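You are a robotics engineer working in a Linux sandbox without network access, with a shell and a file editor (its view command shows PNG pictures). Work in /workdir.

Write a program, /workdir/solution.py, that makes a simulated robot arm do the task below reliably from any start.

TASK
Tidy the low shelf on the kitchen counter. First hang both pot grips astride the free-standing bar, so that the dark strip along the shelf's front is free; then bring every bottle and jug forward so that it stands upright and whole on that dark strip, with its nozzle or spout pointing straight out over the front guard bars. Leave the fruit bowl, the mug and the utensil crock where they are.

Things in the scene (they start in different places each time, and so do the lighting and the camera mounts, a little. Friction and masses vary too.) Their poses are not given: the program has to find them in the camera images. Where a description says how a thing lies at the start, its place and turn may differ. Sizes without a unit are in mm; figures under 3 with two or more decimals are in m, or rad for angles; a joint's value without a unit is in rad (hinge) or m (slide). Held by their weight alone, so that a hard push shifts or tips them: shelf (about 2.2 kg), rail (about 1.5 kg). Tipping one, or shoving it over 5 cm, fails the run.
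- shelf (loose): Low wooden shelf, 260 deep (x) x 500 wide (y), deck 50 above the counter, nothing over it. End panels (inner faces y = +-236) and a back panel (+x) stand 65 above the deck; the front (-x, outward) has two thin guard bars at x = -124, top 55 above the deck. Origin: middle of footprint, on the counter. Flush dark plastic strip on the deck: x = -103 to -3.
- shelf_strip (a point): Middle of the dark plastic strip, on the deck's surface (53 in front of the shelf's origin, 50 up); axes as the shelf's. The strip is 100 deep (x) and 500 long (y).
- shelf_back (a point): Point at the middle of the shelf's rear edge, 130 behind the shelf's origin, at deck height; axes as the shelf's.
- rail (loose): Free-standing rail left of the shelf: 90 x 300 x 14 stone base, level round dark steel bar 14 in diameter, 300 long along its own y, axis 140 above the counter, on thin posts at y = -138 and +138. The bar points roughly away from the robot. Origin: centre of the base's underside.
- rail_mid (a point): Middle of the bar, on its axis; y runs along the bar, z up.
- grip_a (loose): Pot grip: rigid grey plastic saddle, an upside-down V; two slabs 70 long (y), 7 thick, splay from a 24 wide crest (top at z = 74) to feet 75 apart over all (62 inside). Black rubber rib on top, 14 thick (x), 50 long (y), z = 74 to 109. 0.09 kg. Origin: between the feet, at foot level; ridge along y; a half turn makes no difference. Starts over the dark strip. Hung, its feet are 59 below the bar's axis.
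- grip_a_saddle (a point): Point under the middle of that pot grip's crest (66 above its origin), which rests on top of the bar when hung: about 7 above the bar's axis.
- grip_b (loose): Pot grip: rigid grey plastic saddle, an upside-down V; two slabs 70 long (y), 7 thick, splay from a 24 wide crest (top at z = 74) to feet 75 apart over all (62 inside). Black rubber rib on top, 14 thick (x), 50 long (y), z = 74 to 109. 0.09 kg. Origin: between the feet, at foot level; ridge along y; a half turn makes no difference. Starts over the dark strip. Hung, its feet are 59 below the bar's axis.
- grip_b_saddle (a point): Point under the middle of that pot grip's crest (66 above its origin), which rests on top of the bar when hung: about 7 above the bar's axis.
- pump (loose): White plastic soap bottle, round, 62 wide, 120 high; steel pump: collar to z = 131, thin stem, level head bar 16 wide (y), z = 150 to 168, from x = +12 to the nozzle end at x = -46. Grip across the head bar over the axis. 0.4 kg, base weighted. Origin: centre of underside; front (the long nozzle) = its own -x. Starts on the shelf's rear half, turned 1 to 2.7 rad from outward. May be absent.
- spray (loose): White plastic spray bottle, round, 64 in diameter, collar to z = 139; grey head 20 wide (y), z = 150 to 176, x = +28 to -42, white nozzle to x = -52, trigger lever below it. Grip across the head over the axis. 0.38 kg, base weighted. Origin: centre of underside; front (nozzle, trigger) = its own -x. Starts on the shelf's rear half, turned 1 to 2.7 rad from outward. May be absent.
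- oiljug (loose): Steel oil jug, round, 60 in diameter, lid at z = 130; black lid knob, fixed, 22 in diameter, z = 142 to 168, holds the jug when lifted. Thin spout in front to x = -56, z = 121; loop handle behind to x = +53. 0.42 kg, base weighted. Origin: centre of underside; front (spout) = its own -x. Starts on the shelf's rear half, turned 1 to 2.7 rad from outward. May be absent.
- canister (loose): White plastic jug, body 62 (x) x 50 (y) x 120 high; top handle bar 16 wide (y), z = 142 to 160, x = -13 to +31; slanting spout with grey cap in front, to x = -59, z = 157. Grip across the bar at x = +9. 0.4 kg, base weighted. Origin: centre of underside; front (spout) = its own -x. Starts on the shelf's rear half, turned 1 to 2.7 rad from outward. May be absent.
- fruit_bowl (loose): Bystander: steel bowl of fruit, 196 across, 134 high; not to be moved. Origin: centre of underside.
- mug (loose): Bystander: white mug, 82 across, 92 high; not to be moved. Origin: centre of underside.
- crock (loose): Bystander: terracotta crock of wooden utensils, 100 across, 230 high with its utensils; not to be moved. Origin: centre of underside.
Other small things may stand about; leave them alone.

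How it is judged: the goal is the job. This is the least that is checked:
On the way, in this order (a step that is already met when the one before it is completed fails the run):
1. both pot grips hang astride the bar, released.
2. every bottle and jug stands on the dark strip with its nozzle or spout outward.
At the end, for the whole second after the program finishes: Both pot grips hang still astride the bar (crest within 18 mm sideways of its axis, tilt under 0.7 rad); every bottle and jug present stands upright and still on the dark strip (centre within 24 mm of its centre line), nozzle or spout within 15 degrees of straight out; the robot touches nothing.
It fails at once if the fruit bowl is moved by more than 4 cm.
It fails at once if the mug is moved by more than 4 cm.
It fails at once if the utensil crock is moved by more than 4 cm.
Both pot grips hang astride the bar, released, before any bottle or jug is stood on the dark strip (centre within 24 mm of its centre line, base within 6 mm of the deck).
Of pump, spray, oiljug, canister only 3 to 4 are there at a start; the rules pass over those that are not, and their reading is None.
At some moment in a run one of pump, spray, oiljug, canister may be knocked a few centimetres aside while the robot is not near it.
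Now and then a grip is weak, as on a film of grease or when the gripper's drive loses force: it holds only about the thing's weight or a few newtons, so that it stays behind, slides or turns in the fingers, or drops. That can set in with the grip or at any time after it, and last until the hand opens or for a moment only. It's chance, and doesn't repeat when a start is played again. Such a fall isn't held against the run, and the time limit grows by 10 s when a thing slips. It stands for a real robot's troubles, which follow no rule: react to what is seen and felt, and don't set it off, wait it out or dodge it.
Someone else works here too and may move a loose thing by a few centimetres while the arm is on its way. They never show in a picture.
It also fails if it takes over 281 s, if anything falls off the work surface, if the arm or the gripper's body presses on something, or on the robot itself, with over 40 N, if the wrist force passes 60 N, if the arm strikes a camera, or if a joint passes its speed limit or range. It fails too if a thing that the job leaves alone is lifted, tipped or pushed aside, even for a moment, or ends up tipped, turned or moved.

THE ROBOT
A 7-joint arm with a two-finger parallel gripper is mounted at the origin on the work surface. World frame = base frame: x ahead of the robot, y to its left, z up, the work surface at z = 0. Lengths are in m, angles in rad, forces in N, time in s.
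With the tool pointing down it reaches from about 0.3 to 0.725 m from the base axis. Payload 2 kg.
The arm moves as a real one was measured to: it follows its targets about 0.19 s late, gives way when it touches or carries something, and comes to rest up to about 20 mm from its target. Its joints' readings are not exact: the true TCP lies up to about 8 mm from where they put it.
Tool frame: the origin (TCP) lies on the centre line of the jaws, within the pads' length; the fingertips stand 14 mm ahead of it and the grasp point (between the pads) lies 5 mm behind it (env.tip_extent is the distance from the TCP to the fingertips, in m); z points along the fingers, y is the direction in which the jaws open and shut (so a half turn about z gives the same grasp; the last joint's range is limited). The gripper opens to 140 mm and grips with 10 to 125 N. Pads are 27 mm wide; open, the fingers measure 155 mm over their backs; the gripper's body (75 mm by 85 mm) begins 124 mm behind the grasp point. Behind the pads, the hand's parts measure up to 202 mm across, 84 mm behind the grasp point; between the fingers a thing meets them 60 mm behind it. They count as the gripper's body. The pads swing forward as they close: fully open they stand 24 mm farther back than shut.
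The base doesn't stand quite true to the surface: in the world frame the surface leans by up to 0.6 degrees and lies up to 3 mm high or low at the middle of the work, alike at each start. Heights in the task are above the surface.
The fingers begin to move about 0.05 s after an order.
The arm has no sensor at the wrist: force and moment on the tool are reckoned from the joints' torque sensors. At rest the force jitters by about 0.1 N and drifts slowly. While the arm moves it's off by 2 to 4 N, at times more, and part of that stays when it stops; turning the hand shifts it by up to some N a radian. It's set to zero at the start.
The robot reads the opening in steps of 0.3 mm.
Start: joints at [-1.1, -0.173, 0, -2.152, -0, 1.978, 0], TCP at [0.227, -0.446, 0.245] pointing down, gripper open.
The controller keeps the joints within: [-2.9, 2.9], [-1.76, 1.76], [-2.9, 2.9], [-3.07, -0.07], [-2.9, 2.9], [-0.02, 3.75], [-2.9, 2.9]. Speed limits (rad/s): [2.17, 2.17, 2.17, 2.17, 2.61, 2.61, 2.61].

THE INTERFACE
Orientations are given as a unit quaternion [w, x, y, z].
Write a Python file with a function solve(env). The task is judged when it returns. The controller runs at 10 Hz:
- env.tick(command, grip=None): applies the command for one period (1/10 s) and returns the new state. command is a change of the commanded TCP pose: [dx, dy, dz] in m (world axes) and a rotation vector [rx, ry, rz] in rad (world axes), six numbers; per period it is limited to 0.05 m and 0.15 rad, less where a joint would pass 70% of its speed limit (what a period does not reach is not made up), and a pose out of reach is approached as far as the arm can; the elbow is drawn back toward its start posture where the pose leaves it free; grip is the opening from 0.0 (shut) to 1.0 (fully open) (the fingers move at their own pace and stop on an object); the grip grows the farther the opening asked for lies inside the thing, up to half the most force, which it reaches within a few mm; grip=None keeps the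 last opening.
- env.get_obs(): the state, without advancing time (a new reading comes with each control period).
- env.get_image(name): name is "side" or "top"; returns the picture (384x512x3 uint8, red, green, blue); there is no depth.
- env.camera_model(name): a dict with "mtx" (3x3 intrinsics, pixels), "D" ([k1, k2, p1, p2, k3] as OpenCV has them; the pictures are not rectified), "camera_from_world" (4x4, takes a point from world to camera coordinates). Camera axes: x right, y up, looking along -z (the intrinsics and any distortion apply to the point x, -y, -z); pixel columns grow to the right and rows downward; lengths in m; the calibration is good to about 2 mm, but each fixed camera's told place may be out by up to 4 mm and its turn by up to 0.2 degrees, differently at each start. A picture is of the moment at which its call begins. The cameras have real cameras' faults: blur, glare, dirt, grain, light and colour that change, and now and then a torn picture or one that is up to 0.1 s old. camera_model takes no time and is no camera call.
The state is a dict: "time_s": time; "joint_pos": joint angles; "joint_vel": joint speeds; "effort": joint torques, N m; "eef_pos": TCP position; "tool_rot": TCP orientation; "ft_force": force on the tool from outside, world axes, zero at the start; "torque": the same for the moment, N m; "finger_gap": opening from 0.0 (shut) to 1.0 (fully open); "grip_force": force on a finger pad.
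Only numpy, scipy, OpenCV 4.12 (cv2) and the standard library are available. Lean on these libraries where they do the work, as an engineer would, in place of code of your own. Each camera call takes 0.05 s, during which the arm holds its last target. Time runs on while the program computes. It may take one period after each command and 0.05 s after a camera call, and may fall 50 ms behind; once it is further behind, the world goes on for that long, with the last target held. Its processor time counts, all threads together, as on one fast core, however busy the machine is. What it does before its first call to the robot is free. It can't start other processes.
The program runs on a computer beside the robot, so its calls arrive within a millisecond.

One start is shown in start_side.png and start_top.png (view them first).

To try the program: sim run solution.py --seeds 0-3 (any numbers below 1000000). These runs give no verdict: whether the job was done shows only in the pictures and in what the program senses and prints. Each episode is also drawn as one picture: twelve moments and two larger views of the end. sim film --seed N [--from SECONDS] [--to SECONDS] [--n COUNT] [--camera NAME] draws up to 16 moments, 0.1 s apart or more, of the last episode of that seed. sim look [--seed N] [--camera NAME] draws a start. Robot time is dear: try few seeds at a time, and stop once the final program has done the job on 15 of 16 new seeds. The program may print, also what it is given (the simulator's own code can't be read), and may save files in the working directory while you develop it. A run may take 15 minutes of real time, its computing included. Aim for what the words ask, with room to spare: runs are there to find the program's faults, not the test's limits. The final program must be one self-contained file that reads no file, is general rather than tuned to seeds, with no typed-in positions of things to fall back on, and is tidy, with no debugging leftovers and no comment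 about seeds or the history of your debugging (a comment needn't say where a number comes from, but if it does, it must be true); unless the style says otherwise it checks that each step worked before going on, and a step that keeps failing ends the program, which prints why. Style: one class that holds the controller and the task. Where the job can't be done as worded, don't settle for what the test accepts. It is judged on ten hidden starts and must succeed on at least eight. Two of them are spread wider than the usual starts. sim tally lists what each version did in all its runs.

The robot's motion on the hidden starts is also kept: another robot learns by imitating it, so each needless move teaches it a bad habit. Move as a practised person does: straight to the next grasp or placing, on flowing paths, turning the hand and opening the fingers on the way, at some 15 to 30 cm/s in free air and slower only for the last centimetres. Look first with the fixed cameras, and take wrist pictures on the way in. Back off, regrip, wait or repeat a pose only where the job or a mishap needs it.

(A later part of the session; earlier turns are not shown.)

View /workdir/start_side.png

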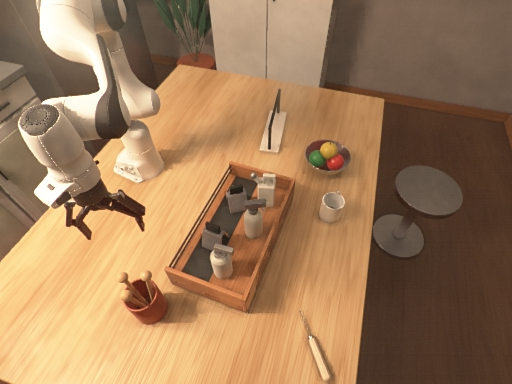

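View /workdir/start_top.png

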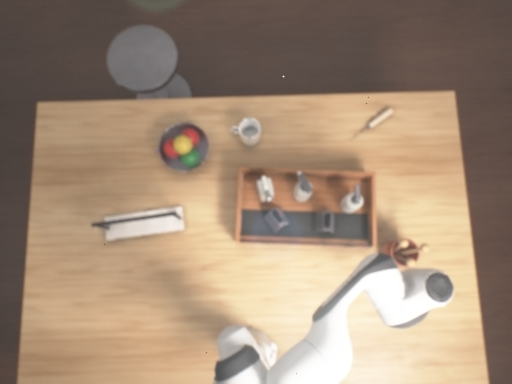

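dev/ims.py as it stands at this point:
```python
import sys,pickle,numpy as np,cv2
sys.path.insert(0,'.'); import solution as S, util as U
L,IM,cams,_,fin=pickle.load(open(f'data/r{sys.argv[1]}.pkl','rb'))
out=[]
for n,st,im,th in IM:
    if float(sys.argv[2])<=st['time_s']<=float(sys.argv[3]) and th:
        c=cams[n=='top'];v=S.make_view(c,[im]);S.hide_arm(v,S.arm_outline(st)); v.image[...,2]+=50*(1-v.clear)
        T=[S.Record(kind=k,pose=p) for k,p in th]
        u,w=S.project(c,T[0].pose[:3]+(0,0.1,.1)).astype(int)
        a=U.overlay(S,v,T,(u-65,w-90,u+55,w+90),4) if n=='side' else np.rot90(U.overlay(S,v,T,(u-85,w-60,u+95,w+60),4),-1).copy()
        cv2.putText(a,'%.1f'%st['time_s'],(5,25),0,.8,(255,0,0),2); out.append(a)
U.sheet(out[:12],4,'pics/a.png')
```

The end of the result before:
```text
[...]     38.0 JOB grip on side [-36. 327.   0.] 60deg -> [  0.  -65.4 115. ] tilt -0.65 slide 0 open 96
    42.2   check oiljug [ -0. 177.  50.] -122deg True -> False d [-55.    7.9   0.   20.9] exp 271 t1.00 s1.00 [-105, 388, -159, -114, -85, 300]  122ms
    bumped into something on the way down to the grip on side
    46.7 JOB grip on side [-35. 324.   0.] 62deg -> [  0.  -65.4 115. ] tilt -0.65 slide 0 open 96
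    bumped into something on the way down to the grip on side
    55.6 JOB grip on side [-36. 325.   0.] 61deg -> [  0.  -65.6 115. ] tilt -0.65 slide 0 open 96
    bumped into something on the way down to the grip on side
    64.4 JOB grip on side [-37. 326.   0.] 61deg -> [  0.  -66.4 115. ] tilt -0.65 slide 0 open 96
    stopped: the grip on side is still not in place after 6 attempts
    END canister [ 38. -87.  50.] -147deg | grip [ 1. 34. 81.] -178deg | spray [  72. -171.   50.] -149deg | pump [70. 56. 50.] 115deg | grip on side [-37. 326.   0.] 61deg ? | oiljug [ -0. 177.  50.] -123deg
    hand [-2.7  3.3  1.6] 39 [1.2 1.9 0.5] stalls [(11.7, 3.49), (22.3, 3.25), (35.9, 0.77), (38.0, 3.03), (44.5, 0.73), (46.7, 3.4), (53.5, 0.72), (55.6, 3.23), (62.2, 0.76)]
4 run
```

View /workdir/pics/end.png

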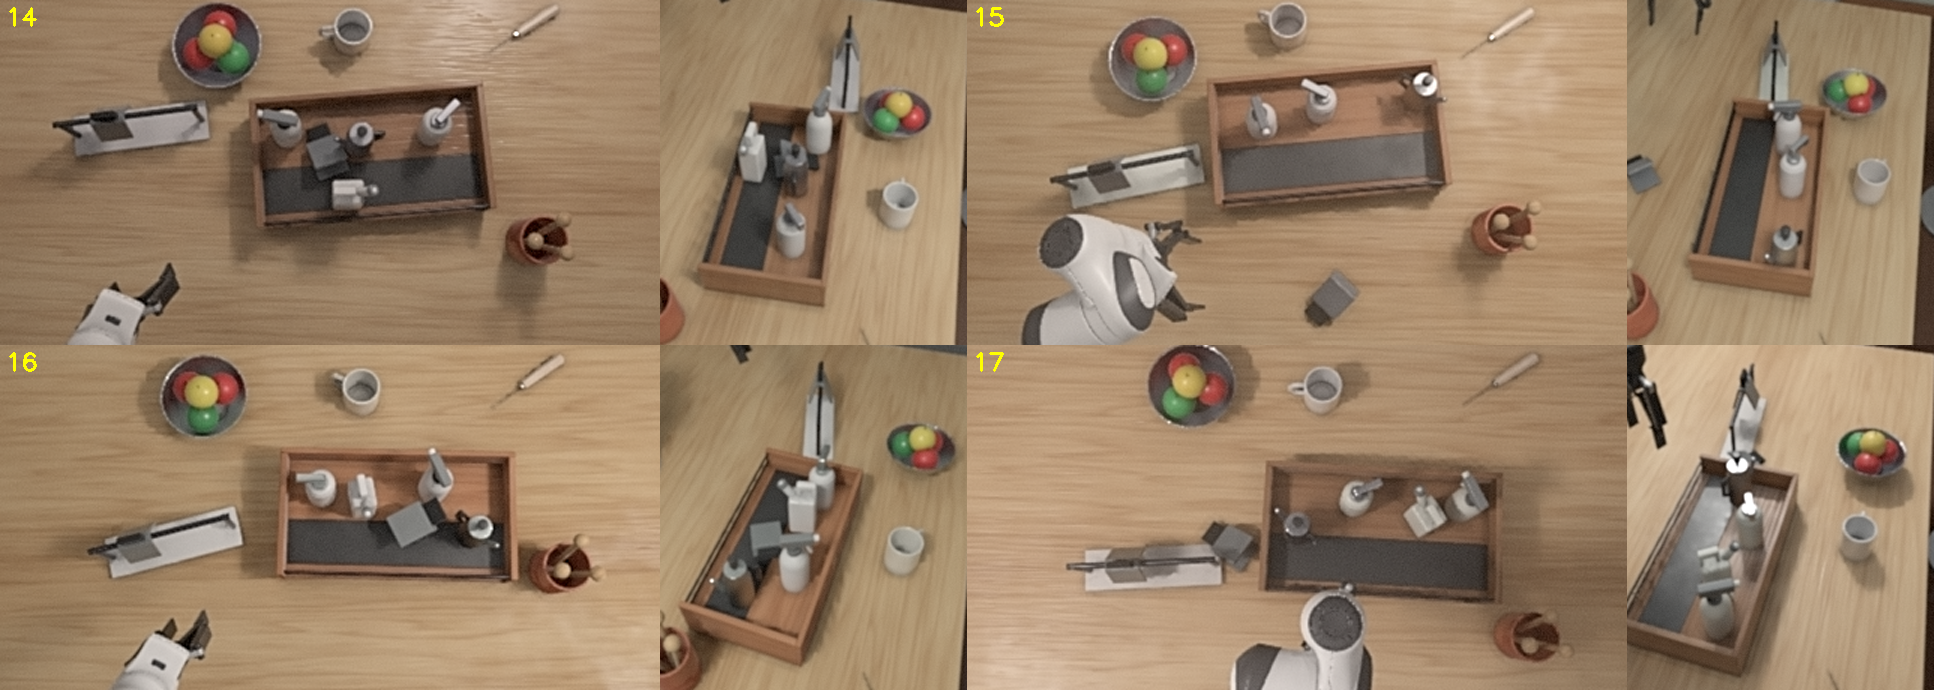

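```bash
cd /workdir; python3 - <<'E'
import pickle,numpy as np,glob
np.set_printoptions(precision=2,suppress=True,linewidth=200)
for s,a,b in((14,22,38),(15,32,46),(16,36,58)):
    L=pickle.load(open(f'data/r{s}.pkl','rb'))[0]
    for i in range(2,len(L),9):
        c,tr,g,o=L[i]
        if a<o['time_s']<b: print(s,'%.1f'%o['time_s'],c,o['joint_pos'],((o['eef_pos']-L[i-2][0][:3])*1e3).round(),'%.0f'%(o['finger_gap']*140),o['ft_force'].round())
for s in range(0,18):
    try:L=pickle.load(open(f'data/r{s}.pkl','rb'))[0]
    except: continue
    out=[];i=0;g=None;G=[]
    for l in L: g=l[2] if l[2] is not None else g; G.append(g==0)
    d=np.diff(np.r_[0,G,0]); F=np.array([(l[3]['grip_force'],l[3]['ft_force'][2]) for l in L])
    for a,b in zip(np.flatnonzero(d>0),np.flatnonzero(d<0)):
        if b-a>18:
            w=F[a+7:b-3,1]-np.median(F[a-4:a+1,1]); w=[np.median(w[k:k+5]) for k in range(len(w)-4)]
            out.append('F%d w%.1f/%.1f'%(F[a+4:b,0].min(),np.median(w),max(w)))
    print(s,out)
E
python3 dev/ims.py 16 18.5 19.6; cp pics/a.png pics/b.png; python3 dev/ims.py 16 50.8 53.4
```

View /workdir/pics/a.png

```text
14 25.3 [ 0.31 -0.05  0.3   1.06  0.03] [ 0.06 -0.83 -0.19 -2.53 -0.14  1.71 -1.13] [-4.  4. -2.] 89 [1. 1. 0.]
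14 26.2 [0.43 0.15 0.3  0.87 0.53] [ 0.1  -0.12  0.3  -1.94 -0.18  1.47 -0.52] [-9. -1.  0.] 110 [2. 0. 0.]
14 27.4 [0.46 0.2  0.13 0.82 0.65] [ 0.32  0.57  0.25 -1.41 -0.29  1.33 -0.23] [ 5. -7. -3.] 110 [ 2. -0. -0.]
14 28.6 [0.46 0.2  0.03 0.82 0.65] [ 0.42  0.71  0.13 -1.53 -0.26  1.59 -0.2 ] [-0. -4.  1.] 110 [-0.  2. -2.]
14 29.5 [0.46 0.2  0.1  0.82 0.65] [ 0.47  0.68  0.06 -1.5  -0.21  1.55 -0.22] [ 1.  1. -4.] 68 [-1.  0. -3.]
14 30.4 [0.46 0.2  0.27 0.82 0.65] [ 0.51  0.52  0.02 -1.3  -0.19  1.2  -0.3 ] [-1.  1.  2.] 68 [-1. -0. -3.]
14 31.3 [0.48 0.23 0.33 0.7  0.3 ] [ 0.55  0.5  -0.05 -1.04 -0.13  1.07 -0.31] [13.  9. -9.] 68 [ 2.  0. -4.]
14 32.2 [ 0.54  0.35  0.33  0.33 -0.74] [ 0.53 -0.24  0.06 -2.21 -0.16  2.47  0.29] [ 3.  9. -3.] 68 [ 1.  2. -1.]
14 33.3 [ 0.57  0.4   0.29  0.16 -1.2 ] [-0.62 -0.55  1.14 -2.42 -1.22  3.19  1.77] [-23. -19. -17.] 68 [ 2.  1. -2.]
14 34.4 [ 0.57  0.4   0.26  0.16 -1.2 ] [-0.97 -1.1   1.49 -2.48 -0.76  3.54  1.76] [ -3. -15.  -7.] 68 [ 3.  1. -2.]
14 35.7 [ 0.58  0.4   0.2   0.14 -1.2 ] [-0.97 -1.02  1.57 -2.49 -0.51  3.49  1.57] [-10.  -7. -15.] 68 [2. 1. 0.]
14 36.7 [ 0.58  0.4   0.19  0.14 -1.19] [-1.03 -1.19  1.71 -2.48 -0.32  3.57  1.57] [-4. -6. -4.] 96 [ 1.  0. -2.]
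14 37.6 [ 0.56  0.18  0.29  0.26 -0.28] [-0.4  -0.45  0.87 -2.48 -0.54  3.12  0.98] [15. 86. 65.] 96 [ 2.  1. -0.]
15 32.4 [ 0.49  0.28  0.26 -1.57  0.15] [ 0.49  0.11  0.06 -1.87  0.06  2.    1.99] [ 8. -1. -0.] 96 [-2.  2. -1.]
15 33.3 [ 0.53  0.04  0.27 -2.18  0.58] [ 0.23 -0.29 -0.27 -2.33  0.45  2.21  1.77] [ 1. -6. -3.] 96 [ 3. -0.  3.]
15 34.5 [ 0.55 -0.15  0.2  -2.66  0.92] [ 0.13 -0.3  -0.66 -2.54  1.14  2.48  1.2 ] [-8.  1. -4.] 96 [-2. -4.  3.]
15 35.5 [ 0.55 -0.15  0.08 -2.66  0.92] [ 0.03  0.17 -0.59 -2.48  1.66  2.32  0.7 ] [-4.  2. -2.] 96 [ 1. -4.  3.]
15 36.5 [ 0.55 -0.15  0.13 -2.66  0.92] [-0.16  0.16 -0.41 -2.47  1.64  2.34  0.71] [ 0. -0. -6.] 67 [-1. -4.  1.]
15 37.4 [ 0.55 -0.15  0.31 -2.66  0.92] [-0.27 -0.27 -0.28 -2.49  1.17  2.4   1.26] [ 1. -0. -1.] 67 [ 0. -4.  1.]
15 38.3 [ 0.54 -0.07  0.34 -2.13  0.58] [-0.3  -0.28 -0.21 -2.22  0.73  2.04  1.51] [-8.  5.  5.] 67 [-1. -6.  1.]
15 39.2 [ 0.52  0.06  0.34 -1.17 -0.03] [-0.08 -0.08  0.08 -1.83  0.1   1.73  1.37] [2. 2. 0.] 67 [ 2. -1.  2.]
15 40.1 [ 0.5   0.2   0.34 -0.22 -0.65] [ 0.21 -0.39  0.28 -2.29 -0.36  2.21  1.09] [4. 5. 1.] 67 [-3.  0.  1.]
15 41.3 [ 0.5   0.26  0.29  0.21 -0.92] [ 0.12 -0.63  0.34 -2.81 -0.66  3.09  0.95] [-4. -4. -5.] 67 [-5. -2.  0.]
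15 42.4 [ 0.5   0.26  0.17  0.21 -0.92] [-0.75 -0.67  1.28 -2.91 -0.46  3.63  1.07] [-3. -4.  0.] 67 [-3. -0.  1.]
15 43.5 [ 0.51  0.24  0.25  0.21 -0.81] [-0.39 -0.6   0.85 -2.85 -0.62  3.39  1.04] [ 3. -2. 17.] 62 [-5. -1. -0.]
15 44.6 [ 0.6   0.06  0.24  0.25 -0.01] [ 0.58 -0.26 -0.35 -2.31 -0.14  2.44  0.1 ] [-21.  37.  12.] 62 [-2. -2.  0.]
15 45.7 [0.6  0.06 0.21 0.26 0.  ] [ 0.52 -0.02 -0.35 -2.11  0.    2.31 -0.07] [-8. 45.  5.] 62 [-4. -0.  0.]
16 38.9 [ 0.3   0.08  0.3  -2.44  0.  ] [ 0.01 -0.83  0.18 -2.53  0.14  1.71  2.57] [-3. -1. -1.] 64 [-5.  3. -0.]
16 39.8 [ 0.3   0.12  0.3  -1.45  0.23] [ 0.31 -0.87 -0.09 -2.58  0.11  1.79  1.94] [-3.  1.  0.] 110 [-3. -0. -0.]
16 40.7 [ 0.3   0.17  0.3  -0.32  0.49] [ 0.65 -0.48 -0.39 -2.29  0.16  1.58  0.88] [-3. -2. -1.] 110 [ 0. -0. -1.]
16 41.6 [0.29 0.22 0.3  0.81 0.75] [ 0.81  0.1  -0.22 -1.76  0.02  1.17  0.02] [-2.  1. -3.] 110 [ 1.  3. -2.]
16 42.7 [0.29 0.25 0.21 1.56 0.92] [ 1.03  0.25  0.03 -1.81 -0.4   1.23 -0.45] [ 0.  1. -7.] 110 [ 1.  4. -2.]
16 43.8 [0.29 0.25 0.04 1.56 0.92] [ 1.05  0.51 -0.01 -1.92 -0.4   1.57 -0.34] [ 1. -2. -7.] 110 [ 1.  5. -3.]
16 44.7 [0.29 0.25 0.03 1.56 0.92] [ 1.09  0.57 -0.05 -1.92 -0.39  1.63 -0.33] [ 0. -3.  2.] 75 [ 3.  4. -3.]
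16 45.6 [0.29 0.25 0.15 1.56 0.92] [ 1.13  0.43 -0.08 -1.89 -0.38  1.48 -0.39] [2. 4. 4.] 67 [ 3.  5. -4.]
16 46.5 [0.29 0.25 0.32 1.56 0.92] [ 1.16  0.23 -0.1  -1.72 -0.41  1.14 -0.52] [0. 2. 2.] 67 [ 1.  6. -2.]
16 47.4 [0.35 0.28 0.33 1.12 0.31] [ 1.04  0.1  -0.21 -1.61 -0.2   1.25 -0.46] [10.  2.  0.] 67 [ 4.  6. -3.]
16 48.3 [ 0.43  0.34  0.33  0.46 -0.61] [ 0.83 -0.48 -0.11 -2.36 -0.14  2.29  0.18] [1. 4. 2.] 67 [4. 4. 1.]
16 49.5 [ 0.46  0.35  0.27  0.24 -0.92] [ 0.08 -0.58  0.64 -2.69 -0.67  3.    1.17] [-5. -1. -4.] 67 [2. 3. 6.]
16 50.6 [ 0.46  0.35  0.17  0.24 -0.92] [-0.6  -0.76  1.34 -2.77 -0.59  3.43  1.39] [-2. -5.  1.] 67 [4. 3. 4.]
16 51.5 [ 0.47  0.24  0.27  0.59 -0.55] [-0.21 -0.59  0.83 -2.77 -0.64  3.27  1.09] [ 6. 36. 23.] 96 [3. 3. 5.]
16 52.4 [ 0.48 -0.    0.27  1.4   0.28] [ 0.79 -0.65 -0.47 -2.66 -0.43  2.6  -0.09] [ 12. 120.  21.] 96 [5. 7. 4.]
16 53.5 [ 0.49 -0.19  0.2   2.03  0.92] [ 0.81 -0.53 -0.75 -2.43 -0.68  2.16 -1.43] [  7. 120.   0.] 96 [-1.  7. -3.]
16 54.6 [ 0.49 -0.19  0.18  2.03  0.92] [ 0.49 -0.37 -0.53 -2.7  -0.97  2.59 -1.26] [ -2. 133.  -9.] 96 [-1.  7. -1.]
16 55.5 [ 0.49 -0.19  0.3   2.03  0.92] [ 0.39 -0.6  -0.3  -2.52 -0.65  2.23 -1.55] [  1. 132.   7.] 96 [1. 6. 0.]
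16 57.2 [ 0.46 -0.15  0.3   2.03  0.77] [ 0.26 -0.59 -0.17 -2.5  -0.51  2.21 -1.59] [ -4. 134.   6.] 96 [-1.  7. -1.]
0 ['F61 w-1.5/-0.6', 'F60 w0.0/0.2', 'F61 w-3.8/-3.6', 'F62 w-2.9/-2.6', 'F62 w-5.5/-4.1', 'F61 w-4.6/-4.1', 'F63 w-3.0/-2.3']
1 ['F60 w-1.1/-0.4', 'F60 w-0.6/1.1', 'F61 w-4.8/-4.4', 'F62 w-3.9/-3.1', 'F64 w-2.1/-2.0', 'F61 w-4.9/-4.5', 'F60 w-2.6/-2.2']
2 ['F60 w-0.4/1.0', 'F60 w-0.3/0.8', 'F62 w-3.9/-3.8', 'F61 w-3.5/-2.9', 'F62 w-3.9/-2.7', 'F62 w-2.5/-2.2']
3 ['F61 w-0.7/2.0', 'F60 w-1.2/-0.3', 'F61 w-5.1/-4.2', 'F61 w-2.9/-2.4', 'F61 w-2.7/-2.6', 'F61 w-4.7/-3.4', 'F60 w-3.1/-2.2']
4 ['F26 w0.4/1.1', 'F60 w0.6/1.7', 'F60 w-4.6/-3.8', 'F30 w-2.2/-0.9', 'F61 w-3.7/-3.3']
5 ['F61 w-0.9/-0.2', 'F60 w-2.5/-2.1', 'F62 w-3.4/-3.3', 'F62 w-3.9/-3.5', 'F61 w-4.3/-3.7']
6 ['F60 w-1.0/-0.7', 'F60 w-0.7/0.2', 'F61 w-3.7/-2.7', 'F62 w-4.7/-4.1', 'F61 w-3.3/-2.5']
7 ['F7 w-1.6/-0.8', 'F60 w-0.7/0.1', 'F61 w-4.8/-4.7', 'F60 w-3.6/-2.7', 'F62 w-4.0/-3.6']
9 ['F16 w-0.6/0.1', 'F61 w-0.9/-0.4', 'F61 w-3.6/-3.4', 'F62 w-4.7/-4.1', 'F62 w-4.4/-3.7', 'F61 w-3.5/-2.1', 'F61 w-2.3/-1.9']
10 ['F60 w-0.8/0.6', 'F60 w-0.2/1.0', 'F62 w-3.8/-2.5', 'F61 w-3.7/-2.7', 'F62 w-4.7/-3.0', 'F62 w-3.1/-2.7']
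11 ['F60 w-0.8/0.3', 'F60 w-1.8/-1.4', 'F20 w-2.8/-2.2', 'F14 w0.7/3.2', 'F61 w-3.9/-3.4', 'F61 w-3.6/-3.1']
12 ['F61 w-1.1/-0.1', 'F60 w-1.7/-0.8', 'F62 w-3.5/-2.8', 'F61 w-3.7/-3.3', 'F61 w-3.9/-3.5']
13 ['F60 w0.2/1.5', 'F60 w-0.5/0.1', 'F62 w-5.1/-4.5', 'F61 w-5.5/-4.4', 'F62 w-3.7/-3.3']
14 ['F60 w-0.3/0.2', 'F63 w-0.3/2.4']
15 ['F60 w-1.6/-0.8', 'F60 w-0.6/0.1', 'F65 w-2.1/-1.1']
16 ['F60 w-0.9/-0.6', 'F63 w0.3/6.4']
17 ['F61 w-0.7/-0.0', 'F60 w-1.2/-0.8']
Traceback (most recent call last):
  File "/workdir/dev/ims.py", line 12, in <module>
    U.sheet(out[:12],4,'pics/a.png')
    ~~~~~~~^^^^^^^^^^^^^^^^^^^^^^^^^
  File "/workdir/dev/util.py", line 17, in sheet
    cv2.imwrite(fn,np.vstack([np.hstack(ims[i:i+n]) for i in range(0,len(ims),n)])[:,:,::-1])
                   ~~~~~~~~~^^^^^^^^^^^^^^^^^^^^^^^^^^^^^^^^^^^^^^^^^^^^^^^^^^^^^^
ValueError: need at least one array to concatenate
```

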